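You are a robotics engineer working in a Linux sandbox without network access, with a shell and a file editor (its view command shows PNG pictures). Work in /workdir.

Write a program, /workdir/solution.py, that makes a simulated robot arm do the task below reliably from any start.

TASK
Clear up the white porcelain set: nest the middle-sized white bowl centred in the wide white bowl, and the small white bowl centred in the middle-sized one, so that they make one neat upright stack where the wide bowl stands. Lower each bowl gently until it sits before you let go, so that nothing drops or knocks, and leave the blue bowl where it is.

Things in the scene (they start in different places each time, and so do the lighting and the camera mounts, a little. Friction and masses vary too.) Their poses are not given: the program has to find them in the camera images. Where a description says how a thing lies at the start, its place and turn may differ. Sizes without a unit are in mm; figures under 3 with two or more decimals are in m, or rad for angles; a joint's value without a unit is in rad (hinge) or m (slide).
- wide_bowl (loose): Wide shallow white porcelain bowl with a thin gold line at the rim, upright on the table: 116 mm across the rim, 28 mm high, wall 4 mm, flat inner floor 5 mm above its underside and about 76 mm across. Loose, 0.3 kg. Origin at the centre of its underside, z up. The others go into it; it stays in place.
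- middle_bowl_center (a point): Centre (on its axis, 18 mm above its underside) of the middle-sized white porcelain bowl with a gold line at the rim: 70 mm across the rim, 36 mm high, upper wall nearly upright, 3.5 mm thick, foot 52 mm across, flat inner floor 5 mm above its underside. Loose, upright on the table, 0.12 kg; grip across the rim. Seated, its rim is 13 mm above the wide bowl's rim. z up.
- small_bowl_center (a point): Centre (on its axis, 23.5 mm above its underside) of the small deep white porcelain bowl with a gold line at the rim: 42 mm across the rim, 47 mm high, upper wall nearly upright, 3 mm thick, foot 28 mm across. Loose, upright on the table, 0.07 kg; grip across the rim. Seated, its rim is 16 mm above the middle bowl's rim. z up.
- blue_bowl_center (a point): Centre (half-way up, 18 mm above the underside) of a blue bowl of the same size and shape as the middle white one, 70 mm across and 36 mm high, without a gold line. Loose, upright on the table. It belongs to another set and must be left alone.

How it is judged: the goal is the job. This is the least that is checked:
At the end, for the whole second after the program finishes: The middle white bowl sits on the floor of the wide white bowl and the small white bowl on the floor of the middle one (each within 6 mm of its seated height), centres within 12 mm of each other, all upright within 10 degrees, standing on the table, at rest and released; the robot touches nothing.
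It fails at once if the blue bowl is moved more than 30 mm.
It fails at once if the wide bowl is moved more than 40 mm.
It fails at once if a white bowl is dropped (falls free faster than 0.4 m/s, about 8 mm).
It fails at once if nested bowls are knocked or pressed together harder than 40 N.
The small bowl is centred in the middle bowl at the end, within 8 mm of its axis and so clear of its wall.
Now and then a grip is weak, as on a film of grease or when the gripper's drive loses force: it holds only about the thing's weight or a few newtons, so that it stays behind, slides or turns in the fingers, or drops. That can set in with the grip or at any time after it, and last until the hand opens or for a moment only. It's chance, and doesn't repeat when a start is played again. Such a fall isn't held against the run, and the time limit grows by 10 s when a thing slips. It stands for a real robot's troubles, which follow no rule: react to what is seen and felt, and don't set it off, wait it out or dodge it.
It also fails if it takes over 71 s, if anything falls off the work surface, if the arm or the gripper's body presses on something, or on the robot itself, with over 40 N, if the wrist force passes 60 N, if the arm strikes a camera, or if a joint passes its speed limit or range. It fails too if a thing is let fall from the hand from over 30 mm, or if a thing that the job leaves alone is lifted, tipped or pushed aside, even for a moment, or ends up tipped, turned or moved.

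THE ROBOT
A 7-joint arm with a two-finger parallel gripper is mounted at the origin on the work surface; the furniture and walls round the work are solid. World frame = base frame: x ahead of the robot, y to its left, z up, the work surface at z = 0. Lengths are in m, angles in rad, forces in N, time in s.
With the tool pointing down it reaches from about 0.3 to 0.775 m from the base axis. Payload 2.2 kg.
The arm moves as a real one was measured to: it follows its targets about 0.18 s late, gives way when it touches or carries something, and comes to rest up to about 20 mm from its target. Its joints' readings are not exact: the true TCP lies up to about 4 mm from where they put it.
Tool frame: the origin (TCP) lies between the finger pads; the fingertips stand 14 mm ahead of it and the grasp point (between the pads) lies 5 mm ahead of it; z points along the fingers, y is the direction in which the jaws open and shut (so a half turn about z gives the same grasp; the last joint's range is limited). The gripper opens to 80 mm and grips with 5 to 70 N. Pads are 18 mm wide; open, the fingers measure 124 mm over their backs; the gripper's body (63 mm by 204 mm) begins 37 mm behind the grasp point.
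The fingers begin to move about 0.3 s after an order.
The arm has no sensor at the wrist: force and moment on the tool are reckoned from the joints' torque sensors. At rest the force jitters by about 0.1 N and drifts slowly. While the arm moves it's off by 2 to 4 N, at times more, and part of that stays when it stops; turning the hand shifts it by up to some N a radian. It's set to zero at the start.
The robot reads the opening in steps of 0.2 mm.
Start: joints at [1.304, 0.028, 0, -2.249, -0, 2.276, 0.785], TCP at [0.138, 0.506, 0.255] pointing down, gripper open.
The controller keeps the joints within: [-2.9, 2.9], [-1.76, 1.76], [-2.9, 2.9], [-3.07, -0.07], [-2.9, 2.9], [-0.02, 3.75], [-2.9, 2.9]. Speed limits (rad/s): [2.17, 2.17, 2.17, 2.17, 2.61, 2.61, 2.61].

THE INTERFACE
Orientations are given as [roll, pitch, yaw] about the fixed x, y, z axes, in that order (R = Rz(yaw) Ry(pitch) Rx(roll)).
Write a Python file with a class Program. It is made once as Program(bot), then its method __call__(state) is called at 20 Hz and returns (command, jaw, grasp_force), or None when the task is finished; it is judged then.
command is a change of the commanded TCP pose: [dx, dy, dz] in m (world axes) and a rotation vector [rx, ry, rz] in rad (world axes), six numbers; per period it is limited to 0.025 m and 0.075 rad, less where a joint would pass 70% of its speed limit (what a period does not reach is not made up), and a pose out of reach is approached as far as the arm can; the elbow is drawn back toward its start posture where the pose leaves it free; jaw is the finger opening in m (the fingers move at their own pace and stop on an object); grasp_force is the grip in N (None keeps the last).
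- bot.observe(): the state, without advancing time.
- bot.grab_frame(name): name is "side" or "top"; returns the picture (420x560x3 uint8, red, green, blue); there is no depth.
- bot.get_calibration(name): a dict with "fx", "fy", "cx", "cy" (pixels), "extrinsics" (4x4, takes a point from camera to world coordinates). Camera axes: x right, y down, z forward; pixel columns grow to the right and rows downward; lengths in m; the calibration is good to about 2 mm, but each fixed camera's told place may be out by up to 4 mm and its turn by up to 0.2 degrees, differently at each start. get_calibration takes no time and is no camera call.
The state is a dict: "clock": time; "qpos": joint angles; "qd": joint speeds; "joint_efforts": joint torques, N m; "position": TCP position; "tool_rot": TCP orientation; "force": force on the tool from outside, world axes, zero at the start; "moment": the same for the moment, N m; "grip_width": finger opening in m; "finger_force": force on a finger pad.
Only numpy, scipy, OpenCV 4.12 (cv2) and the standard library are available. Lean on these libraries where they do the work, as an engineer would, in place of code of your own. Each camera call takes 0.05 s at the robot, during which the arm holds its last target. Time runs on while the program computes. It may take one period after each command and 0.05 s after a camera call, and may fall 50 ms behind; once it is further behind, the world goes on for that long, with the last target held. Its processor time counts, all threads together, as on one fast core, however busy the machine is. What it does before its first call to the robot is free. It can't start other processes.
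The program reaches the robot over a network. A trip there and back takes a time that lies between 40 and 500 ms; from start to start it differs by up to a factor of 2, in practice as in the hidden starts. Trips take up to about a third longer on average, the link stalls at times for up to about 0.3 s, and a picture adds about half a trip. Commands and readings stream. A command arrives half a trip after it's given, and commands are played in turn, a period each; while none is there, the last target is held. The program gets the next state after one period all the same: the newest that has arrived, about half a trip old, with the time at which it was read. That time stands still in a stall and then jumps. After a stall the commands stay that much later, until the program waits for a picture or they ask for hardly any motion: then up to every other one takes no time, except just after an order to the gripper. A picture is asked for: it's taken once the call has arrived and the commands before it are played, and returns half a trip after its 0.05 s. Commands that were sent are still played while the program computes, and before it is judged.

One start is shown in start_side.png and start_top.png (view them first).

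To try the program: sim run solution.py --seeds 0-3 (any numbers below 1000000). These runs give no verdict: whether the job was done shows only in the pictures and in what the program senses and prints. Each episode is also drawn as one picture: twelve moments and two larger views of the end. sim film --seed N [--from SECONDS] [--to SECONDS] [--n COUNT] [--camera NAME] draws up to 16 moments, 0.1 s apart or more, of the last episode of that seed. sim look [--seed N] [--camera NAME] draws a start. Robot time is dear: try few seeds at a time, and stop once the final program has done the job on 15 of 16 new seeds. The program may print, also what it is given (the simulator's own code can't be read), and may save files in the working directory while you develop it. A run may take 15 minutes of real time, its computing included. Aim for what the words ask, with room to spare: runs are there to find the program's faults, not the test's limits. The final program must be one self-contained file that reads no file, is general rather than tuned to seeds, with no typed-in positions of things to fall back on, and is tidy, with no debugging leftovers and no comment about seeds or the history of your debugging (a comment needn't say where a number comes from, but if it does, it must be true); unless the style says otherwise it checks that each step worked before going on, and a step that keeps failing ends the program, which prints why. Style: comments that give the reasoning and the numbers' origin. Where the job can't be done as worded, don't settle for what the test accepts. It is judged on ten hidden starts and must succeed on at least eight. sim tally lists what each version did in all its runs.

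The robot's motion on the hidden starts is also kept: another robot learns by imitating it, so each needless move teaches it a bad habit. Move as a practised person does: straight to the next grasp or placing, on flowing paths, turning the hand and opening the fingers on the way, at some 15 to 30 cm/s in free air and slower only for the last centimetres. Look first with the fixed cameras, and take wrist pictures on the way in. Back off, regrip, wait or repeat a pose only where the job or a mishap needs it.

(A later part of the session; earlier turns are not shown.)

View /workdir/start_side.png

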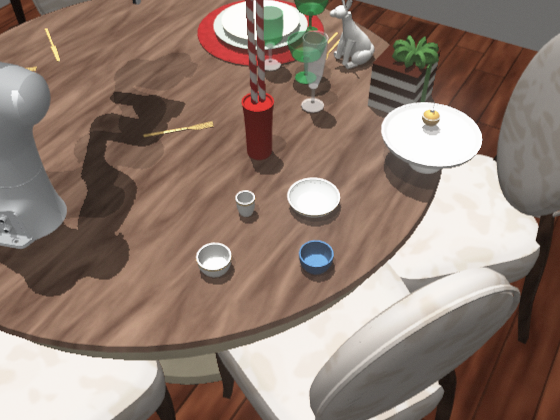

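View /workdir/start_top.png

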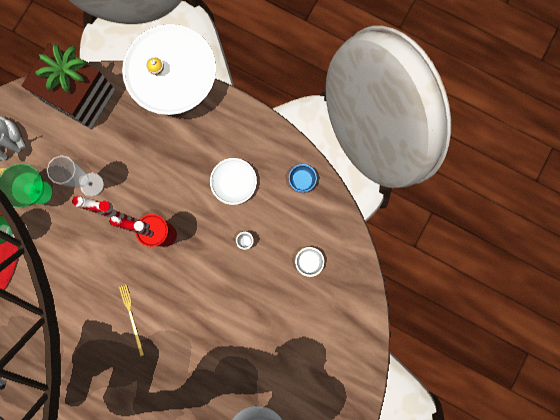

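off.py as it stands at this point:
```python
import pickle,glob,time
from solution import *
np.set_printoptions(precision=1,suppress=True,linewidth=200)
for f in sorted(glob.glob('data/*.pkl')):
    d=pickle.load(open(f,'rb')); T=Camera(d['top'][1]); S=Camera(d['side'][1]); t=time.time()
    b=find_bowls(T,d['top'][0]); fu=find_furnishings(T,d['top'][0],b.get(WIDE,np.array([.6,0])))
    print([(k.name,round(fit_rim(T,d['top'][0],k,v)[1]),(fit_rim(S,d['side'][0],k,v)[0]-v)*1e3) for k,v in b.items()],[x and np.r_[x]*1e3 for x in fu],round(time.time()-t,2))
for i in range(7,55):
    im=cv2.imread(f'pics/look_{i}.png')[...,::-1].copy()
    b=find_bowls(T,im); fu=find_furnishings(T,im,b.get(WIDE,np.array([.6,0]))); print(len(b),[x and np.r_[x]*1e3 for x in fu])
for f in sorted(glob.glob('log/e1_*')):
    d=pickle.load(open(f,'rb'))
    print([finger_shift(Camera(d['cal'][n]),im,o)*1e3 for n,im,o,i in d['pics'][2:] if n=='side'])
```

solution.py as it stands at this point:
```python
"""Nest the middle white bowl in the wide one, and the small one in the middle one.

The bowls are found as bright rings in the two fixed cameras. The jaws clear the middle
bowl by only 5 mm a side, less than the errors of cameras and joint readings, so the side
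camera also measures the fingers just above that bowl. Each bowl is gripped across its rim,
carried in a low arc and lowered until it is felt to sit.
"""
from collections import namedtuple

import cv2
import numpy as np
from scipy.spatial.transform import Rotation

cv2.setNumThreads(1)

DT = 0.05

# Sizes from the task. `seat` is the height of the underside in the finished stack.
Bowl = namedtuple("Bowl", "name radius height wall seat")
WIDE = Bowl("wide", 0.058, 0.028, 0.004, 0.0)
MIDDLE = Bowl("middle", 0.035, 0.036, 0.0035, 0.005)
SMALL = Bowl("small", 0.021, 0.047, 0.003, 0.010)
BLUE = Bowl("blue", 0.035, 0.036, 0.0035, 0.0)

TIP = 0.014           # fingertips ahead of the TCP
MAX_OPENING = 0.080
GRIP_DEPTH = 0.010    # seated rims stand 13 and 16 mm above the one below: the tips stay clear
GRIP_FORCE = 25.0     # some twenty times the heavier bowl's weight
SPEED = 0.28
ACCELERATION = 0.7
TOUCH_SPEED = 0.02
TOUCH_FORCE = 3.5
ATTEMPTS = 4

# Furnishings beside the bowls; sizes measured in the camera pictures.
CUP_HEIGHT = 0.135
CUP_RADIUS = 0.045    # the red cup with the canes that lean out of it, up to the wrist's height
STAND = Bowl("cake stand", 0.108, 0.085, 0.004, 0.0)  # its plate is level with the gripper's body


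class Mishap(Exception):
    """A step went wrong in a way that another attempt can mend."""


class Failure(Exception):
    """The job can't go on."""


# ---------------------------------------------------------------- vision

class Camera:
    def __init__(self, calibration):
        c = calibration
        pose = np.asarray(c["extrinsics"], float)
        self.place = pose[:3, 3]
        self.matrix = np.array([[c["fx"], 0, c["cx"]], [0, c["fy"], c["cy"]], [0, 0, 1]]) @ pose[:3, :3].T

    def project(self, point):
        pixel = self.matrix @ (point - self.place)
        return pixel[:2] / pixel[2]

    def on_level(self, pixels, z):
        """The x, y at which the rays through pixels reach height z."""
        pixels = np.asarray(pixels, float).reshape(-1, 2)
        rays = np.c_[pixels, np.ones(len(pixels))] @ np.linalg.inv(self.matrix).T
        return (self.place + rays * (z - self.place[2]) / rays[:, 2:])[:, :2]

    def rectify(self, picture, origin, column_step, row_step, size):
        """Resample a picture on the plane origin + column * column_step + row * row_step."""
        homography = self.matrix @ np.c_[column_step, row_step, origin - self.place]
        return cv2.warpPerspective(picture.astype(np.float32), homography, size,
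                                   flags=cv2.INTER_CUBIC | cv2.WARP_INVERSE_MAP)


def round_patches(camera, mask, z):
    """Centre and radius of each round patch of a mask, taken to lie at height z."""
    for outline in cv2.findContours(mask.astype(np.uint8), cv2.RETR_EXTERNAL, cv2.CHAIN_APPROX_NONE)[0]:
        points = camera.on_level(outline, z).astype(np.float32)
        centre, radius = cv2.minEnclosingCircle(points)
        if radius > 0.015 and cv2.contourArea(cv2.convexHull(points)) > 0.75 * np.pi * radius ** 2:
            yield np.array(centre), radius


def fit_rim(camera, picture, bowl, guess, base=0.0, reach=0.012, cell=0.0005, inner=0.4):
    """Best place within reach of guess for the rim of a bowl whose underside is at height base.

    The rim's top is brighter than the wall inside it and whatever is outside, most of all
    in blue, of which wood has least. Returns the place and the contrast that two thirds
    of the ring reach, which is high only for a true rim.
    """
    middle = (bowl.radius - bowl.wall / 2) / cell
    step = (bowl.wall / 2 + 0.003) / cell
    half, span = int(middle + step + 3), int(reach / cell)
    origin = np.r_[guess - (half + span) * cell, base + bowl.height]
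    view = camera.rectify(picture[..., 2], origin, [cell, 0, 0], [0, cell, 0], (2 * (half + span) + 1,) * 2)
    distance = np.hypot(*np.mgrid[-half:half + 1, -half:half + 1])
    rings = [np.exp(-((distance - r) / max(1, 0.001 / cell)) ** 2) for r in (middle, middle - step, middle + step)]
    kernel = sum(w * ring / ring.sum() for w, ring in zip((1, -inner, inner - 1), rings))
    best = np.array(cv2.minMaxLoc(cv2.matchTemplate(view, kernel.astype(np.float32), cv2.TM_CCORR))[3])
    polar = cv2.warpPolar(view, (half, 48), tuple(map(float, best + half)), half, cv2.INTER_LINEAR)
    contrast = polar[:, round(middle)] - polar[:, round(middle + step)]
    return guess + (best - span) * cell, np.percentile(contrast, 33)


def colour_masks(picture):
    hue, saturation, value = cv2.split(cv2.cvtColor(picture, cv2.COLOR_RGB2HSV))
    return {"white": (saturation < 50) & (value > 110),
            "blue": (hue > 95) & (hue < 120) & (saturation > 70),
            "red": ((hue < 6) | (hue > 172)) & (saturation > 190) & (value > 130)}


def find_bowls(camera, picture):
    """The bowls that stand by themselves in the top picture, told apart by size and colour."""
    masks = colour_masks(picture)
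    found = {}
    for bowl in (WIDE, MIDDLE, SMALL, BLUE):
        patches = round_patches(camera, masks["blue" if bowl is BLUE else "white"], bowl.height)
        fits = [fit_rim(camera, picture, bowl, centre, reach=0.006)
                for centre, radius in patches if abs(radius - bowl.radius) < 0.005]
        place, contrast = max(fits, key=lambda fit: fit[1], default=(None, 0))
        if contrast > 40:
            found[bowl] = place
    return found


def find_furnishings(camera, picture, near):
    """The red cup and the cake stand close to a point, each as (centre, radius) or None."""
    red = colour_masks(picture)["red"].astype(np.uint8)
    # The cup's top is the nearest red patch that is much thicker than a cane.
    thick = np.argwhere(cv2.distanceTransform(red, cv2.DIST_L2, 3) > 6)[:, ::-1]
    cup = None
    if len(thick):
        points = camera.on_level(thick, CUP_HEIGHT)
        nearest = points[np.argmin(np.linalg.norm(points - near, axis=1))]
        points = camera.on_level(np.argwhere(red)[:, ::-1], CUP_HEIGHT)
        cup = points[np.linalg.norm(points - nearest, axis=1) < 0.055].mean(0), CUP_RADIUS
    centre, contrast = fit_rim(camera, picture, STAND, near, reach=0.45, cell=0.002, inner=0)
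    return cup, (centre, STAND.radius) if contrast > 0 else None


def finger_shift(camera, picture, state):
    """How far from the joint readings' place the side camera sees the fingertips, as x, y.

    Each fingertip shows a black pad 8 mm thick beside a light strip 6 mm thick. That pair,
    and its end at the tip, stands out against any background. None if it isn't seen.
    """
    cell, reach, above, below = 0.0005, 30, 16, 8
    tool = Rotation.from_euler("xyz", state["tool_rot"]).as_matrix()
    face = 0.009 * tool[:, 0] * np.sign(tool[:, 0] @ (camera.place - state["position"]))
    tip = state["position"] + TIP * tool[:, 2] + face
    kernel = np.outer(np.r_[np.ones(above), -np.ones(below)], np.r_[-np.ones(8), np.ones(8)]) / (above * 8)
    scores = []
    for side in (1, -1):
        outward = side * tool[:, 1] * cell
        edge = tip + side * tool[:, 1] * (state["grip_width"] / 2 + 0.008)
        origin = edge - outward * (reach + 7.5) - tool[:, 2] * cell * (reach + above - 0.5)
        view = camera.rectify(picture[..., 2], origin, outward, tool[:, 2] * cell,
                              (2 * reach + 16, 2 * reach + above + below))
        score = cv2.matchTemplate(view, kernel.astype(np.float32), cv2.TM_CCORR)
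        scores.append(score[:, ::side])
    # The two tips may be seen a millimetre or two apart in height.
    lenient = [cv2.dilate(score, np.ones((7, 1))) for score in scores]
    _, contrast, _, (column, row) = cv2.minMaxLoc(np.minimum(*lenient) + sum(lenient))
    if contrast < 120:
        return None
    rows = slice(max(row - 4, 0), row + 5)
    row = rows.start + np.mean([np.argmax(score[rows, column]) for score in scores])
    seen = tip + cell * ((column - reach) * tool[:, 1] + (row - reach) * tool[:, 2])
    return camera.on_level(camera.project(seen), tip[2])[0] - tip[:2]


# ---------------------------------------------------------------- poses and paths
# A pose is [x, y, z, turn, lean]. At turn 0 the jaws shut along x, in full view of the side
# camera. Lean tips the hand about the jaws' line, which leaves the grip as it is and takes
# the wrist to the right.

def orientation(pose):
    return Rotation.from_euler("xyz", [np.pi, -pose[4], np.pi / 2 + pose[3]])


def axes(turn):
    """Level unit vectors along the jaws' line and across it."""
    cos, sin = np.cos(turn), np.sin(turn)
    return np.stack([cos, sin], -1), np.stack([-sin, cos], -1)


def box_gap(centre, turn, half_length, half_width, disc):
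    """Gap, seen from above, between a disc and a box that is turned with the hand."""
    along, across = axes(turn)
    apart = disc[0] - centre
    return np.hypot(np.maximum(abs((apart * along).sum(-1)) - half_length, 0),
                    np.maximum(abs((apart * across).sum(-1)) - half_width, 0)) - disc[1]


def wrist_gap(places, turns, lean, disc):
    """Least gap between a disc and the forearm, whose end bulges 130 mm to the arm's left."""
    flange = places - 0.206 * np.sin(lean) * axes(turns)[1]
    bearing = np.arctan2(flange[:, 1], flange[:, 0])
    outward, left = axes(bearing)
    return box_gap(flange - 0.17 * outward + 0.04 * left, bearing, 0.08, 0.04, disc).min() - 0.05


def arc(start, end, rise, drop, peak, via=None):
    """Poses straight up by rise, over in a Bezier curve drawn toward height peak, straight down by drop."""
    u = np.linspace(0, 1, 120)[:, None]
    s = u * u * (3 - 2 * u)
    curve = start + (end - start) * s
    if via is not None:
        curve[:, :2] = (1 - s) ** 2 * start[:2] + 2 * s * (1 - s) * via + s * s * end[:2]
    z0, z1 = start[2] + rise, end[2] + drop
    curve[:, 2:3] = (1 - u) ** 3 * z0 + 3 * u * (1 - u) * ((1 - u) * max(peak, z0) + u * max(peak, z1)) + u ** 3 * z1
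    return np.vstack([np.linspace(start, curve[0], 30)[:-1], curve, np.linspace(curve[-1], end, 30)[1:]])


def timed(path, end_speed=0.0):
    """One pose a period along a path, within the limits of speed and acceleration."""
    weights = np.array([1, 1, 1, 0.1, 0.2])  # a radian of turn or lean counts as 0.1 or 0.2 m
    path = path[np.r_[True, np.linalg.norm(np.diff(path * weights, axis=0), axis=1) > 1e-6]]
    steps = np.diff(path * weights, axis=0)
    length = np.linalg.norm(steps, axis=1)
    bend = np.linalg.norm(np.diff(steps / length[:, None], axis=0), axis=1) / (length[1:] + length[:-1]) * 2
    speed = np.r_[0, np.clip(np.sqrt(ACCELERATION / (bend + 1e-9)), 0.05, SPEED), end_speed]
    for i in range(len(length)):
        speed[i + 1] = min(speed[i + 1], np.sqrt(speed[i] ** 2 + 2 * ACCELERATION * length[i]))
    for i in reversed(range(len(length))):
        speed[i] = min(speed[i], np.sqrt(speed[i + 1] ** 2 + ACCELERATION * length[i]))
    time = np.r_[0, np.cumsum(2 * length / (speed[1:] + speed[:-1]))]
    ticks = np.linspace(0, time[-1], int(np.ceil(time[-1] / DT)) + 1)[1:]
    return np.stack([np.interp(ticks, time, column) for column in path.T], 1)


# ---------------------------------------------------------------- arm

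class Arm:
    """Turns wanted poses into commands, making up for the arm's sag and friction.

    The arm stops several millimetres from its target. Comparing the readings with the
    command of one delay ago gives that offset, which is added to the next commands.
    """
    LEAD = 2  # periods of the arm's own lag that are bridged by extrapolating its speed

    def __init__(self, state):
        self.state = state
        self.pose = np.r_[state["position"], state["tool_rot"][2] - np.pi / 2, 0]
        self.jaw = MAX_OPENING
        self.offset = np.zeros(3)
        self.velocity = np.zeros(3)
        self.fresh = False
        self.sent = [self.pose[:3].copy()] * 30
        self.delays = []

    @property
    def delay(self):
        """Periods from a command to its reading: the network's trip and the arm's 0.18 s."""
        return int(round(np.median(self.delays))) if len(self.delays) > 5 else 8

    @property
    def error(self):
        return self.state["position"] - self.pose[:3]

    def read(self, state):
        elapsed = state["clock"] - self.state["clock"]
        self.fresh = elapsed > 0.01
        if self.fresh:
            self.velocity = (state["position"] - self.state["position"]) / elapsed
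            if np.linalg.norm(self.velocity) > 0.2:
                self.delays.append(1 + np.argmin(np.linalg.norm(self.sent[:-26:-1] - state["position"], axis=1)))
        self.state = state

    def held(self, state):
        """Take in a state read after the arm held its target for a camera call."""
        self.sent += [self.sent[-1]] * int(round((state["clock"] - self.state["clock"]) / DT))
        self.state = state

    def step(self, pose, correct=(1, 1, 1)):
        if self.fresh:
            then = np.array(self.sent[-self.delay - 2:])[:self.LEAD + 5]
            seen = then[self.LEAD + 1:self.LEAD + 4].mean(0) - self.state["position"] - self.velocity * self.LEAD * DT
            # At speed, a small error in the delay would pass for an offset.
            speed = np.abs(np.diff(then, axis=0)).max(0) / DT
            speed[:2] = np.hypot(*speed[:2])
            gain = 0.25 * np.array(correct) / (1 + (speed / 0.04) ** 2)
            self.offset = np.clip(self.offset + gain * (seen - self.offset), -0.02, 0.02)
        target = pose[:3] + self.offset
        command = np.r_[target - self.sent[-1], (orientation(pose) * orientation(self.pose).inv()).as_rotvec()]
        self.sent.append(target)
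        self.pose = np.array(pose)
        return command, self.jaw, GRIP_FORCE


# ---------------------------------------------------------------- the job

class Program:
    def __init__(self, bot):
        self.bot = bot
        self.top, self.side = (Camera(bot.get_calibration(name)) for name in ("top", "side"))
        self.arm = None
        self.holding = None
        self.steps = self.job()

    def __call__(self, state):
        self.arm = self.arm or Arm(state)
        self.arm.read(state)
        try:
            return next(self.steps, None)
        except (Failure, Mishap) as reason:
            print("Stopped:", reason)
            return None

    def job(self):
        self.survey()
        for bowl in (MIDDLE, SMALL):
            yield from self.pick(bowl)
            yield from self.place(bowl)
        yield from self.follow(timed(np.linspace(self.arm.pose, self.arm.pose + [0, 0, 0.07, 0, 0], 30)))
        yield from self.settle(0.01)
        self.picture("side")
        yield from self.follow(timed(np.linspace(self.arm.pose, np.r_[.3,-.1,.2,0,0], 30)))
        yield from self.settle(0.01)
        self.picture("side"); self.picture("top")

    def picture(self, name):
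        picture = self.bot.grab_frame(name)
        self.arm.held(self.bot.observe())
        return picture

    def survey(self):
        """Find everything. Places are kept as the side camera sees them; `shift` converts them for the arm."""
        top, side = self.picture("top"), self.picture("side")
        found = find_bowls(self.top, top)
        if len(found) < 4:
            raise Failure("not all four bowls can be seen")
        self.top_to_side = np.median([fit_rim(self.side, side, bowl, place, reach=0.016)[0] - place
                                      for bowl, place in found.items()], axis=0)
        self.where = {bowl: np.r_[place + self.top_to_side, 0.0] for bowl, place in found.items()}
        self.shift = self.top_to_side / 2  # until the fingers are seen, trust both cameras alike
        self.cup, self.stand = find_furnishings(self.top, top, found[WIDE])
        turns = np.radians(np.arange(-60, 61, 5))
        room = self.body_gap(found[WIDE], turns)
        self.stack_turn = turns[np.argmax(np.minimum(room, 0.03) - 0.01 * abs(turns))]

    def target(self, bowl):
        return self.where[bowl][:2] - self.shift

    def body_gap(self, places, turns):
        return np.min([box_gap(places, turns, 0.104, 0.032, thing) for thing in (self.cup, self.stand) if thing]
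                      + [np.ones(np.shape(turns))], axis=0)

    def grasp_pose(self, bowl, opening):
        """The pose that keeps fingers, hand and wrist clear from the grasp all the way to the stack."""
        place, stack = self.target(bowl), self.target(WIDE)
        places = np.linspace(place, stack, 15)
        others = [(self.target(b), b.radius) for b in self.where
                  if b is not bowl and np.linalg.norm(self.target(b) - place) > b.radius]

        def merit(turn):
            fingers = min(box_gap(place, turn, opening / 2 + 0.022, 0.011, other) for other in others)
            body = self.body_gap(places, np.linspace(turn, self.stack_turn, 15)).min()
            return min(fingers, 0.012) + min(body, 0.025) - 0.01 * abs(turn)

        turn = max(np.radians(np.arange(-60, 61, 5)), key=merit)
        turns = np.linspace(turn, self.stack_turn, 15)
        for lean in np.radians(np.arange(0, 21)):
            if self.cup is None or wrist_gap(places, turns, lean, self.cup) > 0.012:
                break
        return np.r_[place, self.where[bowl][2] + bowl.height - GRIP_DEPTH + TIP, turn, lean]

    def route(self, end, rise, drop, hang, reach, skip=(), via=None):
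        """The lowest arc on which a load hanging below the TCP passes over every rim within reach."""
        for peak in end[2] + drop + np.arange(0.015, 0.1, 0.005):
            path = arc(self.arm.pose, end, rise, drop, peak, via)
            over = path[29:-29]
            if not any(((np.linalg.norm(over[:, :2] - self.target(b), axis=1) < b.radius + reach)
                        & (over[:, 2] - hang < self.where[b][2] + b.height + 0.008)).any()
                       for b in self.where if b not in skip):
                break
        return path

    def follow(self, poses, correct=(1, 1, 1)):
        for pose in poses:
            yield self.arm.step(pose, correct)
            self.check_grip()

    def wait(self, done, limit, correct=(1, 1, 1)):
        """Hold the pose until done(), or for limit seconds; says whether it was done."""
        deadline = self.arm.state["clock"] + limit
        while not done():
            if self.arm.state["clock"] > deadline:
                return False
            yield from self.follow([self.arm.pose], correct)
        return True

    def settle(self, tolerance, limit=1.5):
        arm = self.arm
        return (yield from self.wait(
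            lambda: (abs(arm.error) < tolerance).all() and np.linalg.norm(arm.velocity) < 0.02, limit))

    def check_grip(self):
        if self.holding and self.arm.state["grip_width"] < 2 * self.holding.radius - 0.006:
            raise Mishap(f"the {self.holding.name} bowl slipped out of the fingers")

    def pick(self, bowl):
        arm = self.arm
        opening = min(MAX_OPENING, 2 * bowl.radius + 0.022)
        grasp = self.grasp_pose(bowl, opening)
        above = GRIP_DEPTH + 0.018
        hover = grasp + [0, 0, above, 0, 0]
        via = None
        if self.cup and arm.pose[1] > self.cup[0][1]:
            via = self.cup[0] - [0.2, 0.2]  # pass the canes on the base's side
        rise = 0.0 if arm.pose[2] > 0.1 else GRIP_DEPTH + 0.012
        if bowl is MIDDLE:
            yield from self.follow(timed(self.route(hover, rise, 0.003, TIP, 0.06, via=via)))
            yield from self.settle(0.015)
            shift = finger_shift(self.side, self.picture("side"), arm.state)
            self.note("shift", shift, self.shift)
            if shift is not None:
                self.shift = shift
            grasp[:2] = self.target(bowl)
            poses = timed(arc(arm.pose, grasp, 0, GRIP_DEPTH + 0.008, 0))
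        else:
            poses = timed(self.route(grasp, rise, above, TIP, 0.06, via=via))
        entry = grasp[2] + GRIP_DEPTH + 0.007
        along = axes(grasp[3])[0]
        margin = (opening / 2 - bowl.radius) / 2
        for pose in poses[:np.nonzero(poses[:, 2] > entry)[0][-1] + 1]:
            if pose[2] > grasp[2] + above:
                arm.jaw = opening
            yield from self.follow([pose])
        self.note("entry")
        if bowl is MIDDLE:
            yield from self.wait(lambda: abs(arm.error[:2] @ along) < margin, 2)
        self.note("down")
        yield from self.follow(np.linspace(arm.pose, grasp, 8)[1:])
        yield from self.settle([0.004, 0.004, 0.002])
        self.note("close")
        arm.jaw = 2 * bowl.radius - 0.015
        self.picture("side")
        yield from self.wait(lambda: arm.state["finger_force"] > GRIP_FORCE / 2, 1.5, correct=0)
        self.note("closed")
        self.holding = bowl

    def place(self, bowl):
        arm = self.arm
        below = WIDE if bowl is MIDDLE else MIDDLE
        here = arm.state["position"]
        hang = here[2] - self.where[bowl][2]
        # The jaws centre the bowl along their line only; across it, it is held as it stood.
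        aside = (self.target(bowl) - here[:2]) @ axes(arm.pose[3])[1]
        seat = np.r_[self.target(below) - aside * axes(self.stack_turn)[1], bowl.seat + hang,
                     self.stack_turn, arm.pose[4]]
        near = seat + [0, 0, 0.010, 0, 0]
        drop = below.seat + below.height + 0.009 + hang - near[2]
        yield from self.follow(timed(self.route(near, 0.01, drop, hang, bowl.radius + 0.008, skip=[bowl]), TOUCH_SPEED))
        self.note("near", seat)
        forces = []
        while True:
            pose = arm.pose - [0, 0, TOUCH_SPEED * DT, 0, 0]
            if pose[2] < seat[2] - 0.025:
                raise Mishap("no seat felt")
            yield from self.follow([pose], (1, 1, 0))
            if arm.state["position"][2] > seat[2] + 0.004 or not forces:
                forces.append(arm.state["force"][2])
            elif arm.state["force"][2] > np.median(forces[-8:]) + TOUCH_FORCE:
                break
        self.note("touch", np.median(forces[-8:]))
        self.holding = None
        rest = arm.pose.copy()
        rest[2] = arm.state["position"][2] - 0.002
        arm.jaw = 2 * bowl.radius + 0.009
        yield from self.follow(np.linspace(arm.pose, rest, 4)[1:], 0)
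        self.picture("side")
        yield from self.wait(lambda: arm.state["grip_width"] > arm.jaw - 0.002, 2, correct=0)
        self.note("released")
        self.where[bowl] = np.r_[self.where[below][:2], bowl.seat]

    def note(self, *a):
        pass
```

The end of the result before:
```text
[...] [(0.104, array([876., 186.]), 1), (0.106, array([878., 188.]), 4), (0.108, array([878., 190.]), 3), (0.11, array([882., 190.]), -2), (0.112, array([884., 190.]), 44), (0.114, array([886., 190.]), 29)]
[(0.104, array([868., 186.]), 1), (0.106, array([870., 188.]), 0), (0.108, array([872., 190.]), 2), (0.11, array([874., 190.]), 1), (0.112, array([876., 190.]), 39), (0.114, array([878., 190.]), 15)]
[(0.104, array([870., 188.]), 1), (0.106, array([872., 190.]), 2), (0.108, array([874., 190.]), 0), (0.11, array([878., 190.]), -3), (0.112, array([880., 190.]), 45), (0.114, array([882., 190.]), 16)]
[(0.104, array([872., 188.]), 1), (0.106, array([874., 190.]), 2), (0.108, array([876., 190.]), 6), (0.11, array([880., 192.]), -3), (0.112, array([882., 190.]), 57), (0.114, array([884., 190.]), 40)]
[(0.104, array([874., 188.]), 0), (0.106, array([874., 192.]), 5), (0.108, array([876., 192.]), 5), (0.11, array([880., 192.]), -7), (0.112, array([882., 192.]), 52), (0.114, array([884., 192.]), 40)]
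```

```bash
cd /workdir; python3 - <<'E'
s=open('solution.py').read()
s=s.replace('"cake stand", 0.108','"cake stand", 0.113')
s=s.replace('centre, contrast = fit_rim(camera, picture, STAND, near, reach=0.45','centre, _ = fit_rim(camera, picture, STAND, near, reach=0.4').replace('(centre, STAND.radius) if contrast > 0 else None','(centre, STAND.radius)')
s=s.replace('cell=0.002, inner=0','cell=0.003, inner=0')
open('solution.py','w').write(s)
E
python3 off.py | cut -c1-250 | awk 'NR<=8 || /^[0-3] / || NR%6==0'
cat > r.sh <<'E'
cat solution.py dbg_tail.py > dbg.py; sim run dbg.py --seeds $1
E
sh r.sh 2; sh r.sh 142
```

```text
[('wide', 169, array([ 2., -2.])), ('middle', 166, array([ 2.5, -0.5])), ('small', 172, array([ 2., -1.])), ('blue', 111, array([2. , 0.5]))] [array([487.4, 210.5,  45. ]), array([881.3, 188.9, 113. ])] 0.25
[('wide', 187, array([-2. ,  4.5])), ('middle', 193, array([-2. ,  3.5])), ('small', 171, array([-1.5,  3.5])), ('blue', 149, array([-1. ,  2.5]))] [array([492.1, 216.5,  45. ]), array([886.8, 193.5, 113. ])] 0.24
[('wide', 179, array([ 5. , -7.5])), ('middle', 185, array([ 5. , -7.5])), ('small', 177, array([ 5.5, -7.5])), ('blue', 133, array([ 5.5, -8. ]))] [array([482.3, 219.2,  45. ]), array([ 691. , -147.9,  113. ])] 0.26
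[('wide', 184, array([-5.,  1.])), ('middle', 173, array([-4.5,  1. ])), ('small', 172, array([-4.5,  1. ])), ('blue', 145, array([-4. ,  1.5]))] [array([490.7, 214.4,  45. ]), array([886. , 189.2, 113. ])] 0.24
[('wide', 160, array([ 2., -3.])), ('middle', 156, array([ 3., -4.])), ('small', 162, array([ 3. , -3.5])), ('blue', 127, array([ 3. , -2.5]))] [array([484.3, 214.2,  45. ]), array([876.1, 189.9, 113. ])] 0.25
[('wide', 164, array([-1.,  2.])), ('middle', 181, array([-1. ,  0.5])), ('small', 162, array([-2.,  2.])), ('blue', 152, array([-1. ,  0.5]))] [array([487. , 213.8,  45. ]), array([880. , 189.8, 113. ])] 0.25
[('wide', 163, array([3.5, 4. ])), ('middle', 164, array([3., 4.])), ('small', 152, array([3.5, 4. ])), ('blue', 127, array([3. , 4.5]))] [array([488. , 212.9,  45. ]), array([883.1, 191.8, 113. ])] 0.23
[('wide', 187, array([-4.,  0.])), ('middle', 174, array([-3.5,  0.5])), ('small', 168, array([-3.5,  0. ])), ('blue', 154, array([-4. ,  0.5]))] [array([485.3, 215. ,  45. ]), array([ 695.9, -145.8,  113. ])] 0.25
3 [array([480. , 198.1,  45. ]), array([861., 156., 113.])]
4 [array([468.7, 202.5,  45. ]), array([852.5, 172.6, 113. ])]
4 [array([469.2, 191.9,  45. ]), array([855.4, 152.9, 113. ])]
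4 [array([474. , 185.9,  45. ]), array([860.3, 154.2, 113. ])]
3 [array([477.9, 204.6,  45. ]), array([861., 177., 113.])]
4 [array([488.4, 184.8,  45. ]), array([877.8, 154.2, 113. ])]
4 [array([465.1, 183.8,  45. ]), array([ 674.8, -371.5,  113. ])]
3 [array([501.1, 187.4,  45. ]), array([885., 150., 113.])]
4 [array([467.9, 188.2,  45. ]), array([ 654.5, -182.6,  113. ])]
4 [array([506.4, 203.3,  45. ]), array([893.9, 163.8, 113. ])]
seed 2: ran (12.47 s, 0.07 s of it while the program computed)
  peaks (forces smoothed over 0.04 s; joint_speed as a share of its limit): {'wrist_N': 1.37, 'joint_speed': 0.69}
  printed:
    5.03 90 shift [0.8 9.4] [-0.9  1.8] | err [-37.3   0.1  -2.8] off [ 20.   -9.4 -15.6] F [2.7 0.3 1.9] w 79.9
    5.29 95 entry | err [-34.1   8.3  10.1] off [ 20.  -10.  -15.5] F [ 2.1 -0.1  1.7] w 79.9
    7.34 136 down | err [-32.2  -0.2   0.2] off [ 20. -12. -20.] F [0.6 0.1 2.7] w 79.9
    9.24 174 close | err [-34.2   0.1   3.2] off [ 20.  -11.9 -20. ] F [ 0.7 -1.3  0.3] w 79.9
    10.96 205 closed | err [-33.1   0.1   3. ] off [ 20.  -11.9 -20. ] F [ 0.3 -1.7  0.2] w 54.9
    Stopped: the middle bowl slipped out of the fingers
    delay 7 cup (array([0.5, 0.2]), 0.045) stand (array([0.9, 0.2]), 0.113) turn -0.5235987755982988
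    log/r_1799220467109.pkl
seed 2 drawn, picture: /workdir/pics/film_11_2.png
1 run
seed 142: ran (12.58 s, 0.07 s of it while the program computed)
  peaks (forces smoothed over 0.04 s; joint_speed as a share of its limit): {'wrist_N': 6.83, 'joint_speed': 0.69}
  printed:
    5.28 95 shift [-8.1  5.9] [-0.2 -0.1] | err [-31.8  18.9   2. ] off [ 20. -20. -20.] F [-1.9 -0.9  2.3] w 79.9
    5.53 100 entry | err [-39.2  24.7  11.7] off [ 20. -20. -20.] F [-2.3 -0.9  2.3] w 79.9
    7.58 141 down | err [-31.5  19.4   2.1] off [ 20. -20. -20.] F [-1.8 -1.4  1.4] w 79.9
    9.43 178 close | err [-28.9  20.1   9.9] off [ 20. -20. -20.] F [-1.3  0.4  6.6] w 79.9
    11.15 209 closed | err [-24.8  18.6  11. ] off [ 20. -20. -20.] F [-1.   0.1  7.2] w 54.9
    Stopped: the middle bowl slipped out of the fingers
    delay 7 cup (array([0.5, 0.2]), 0.045) stand (array([0.9, 0.2]), 0.113) turn 0.17453292519943295
    log/r_1799220493633.pkl
seed 142 drawn, picture: /workdir/pics/film_12_142.png
1 run
```

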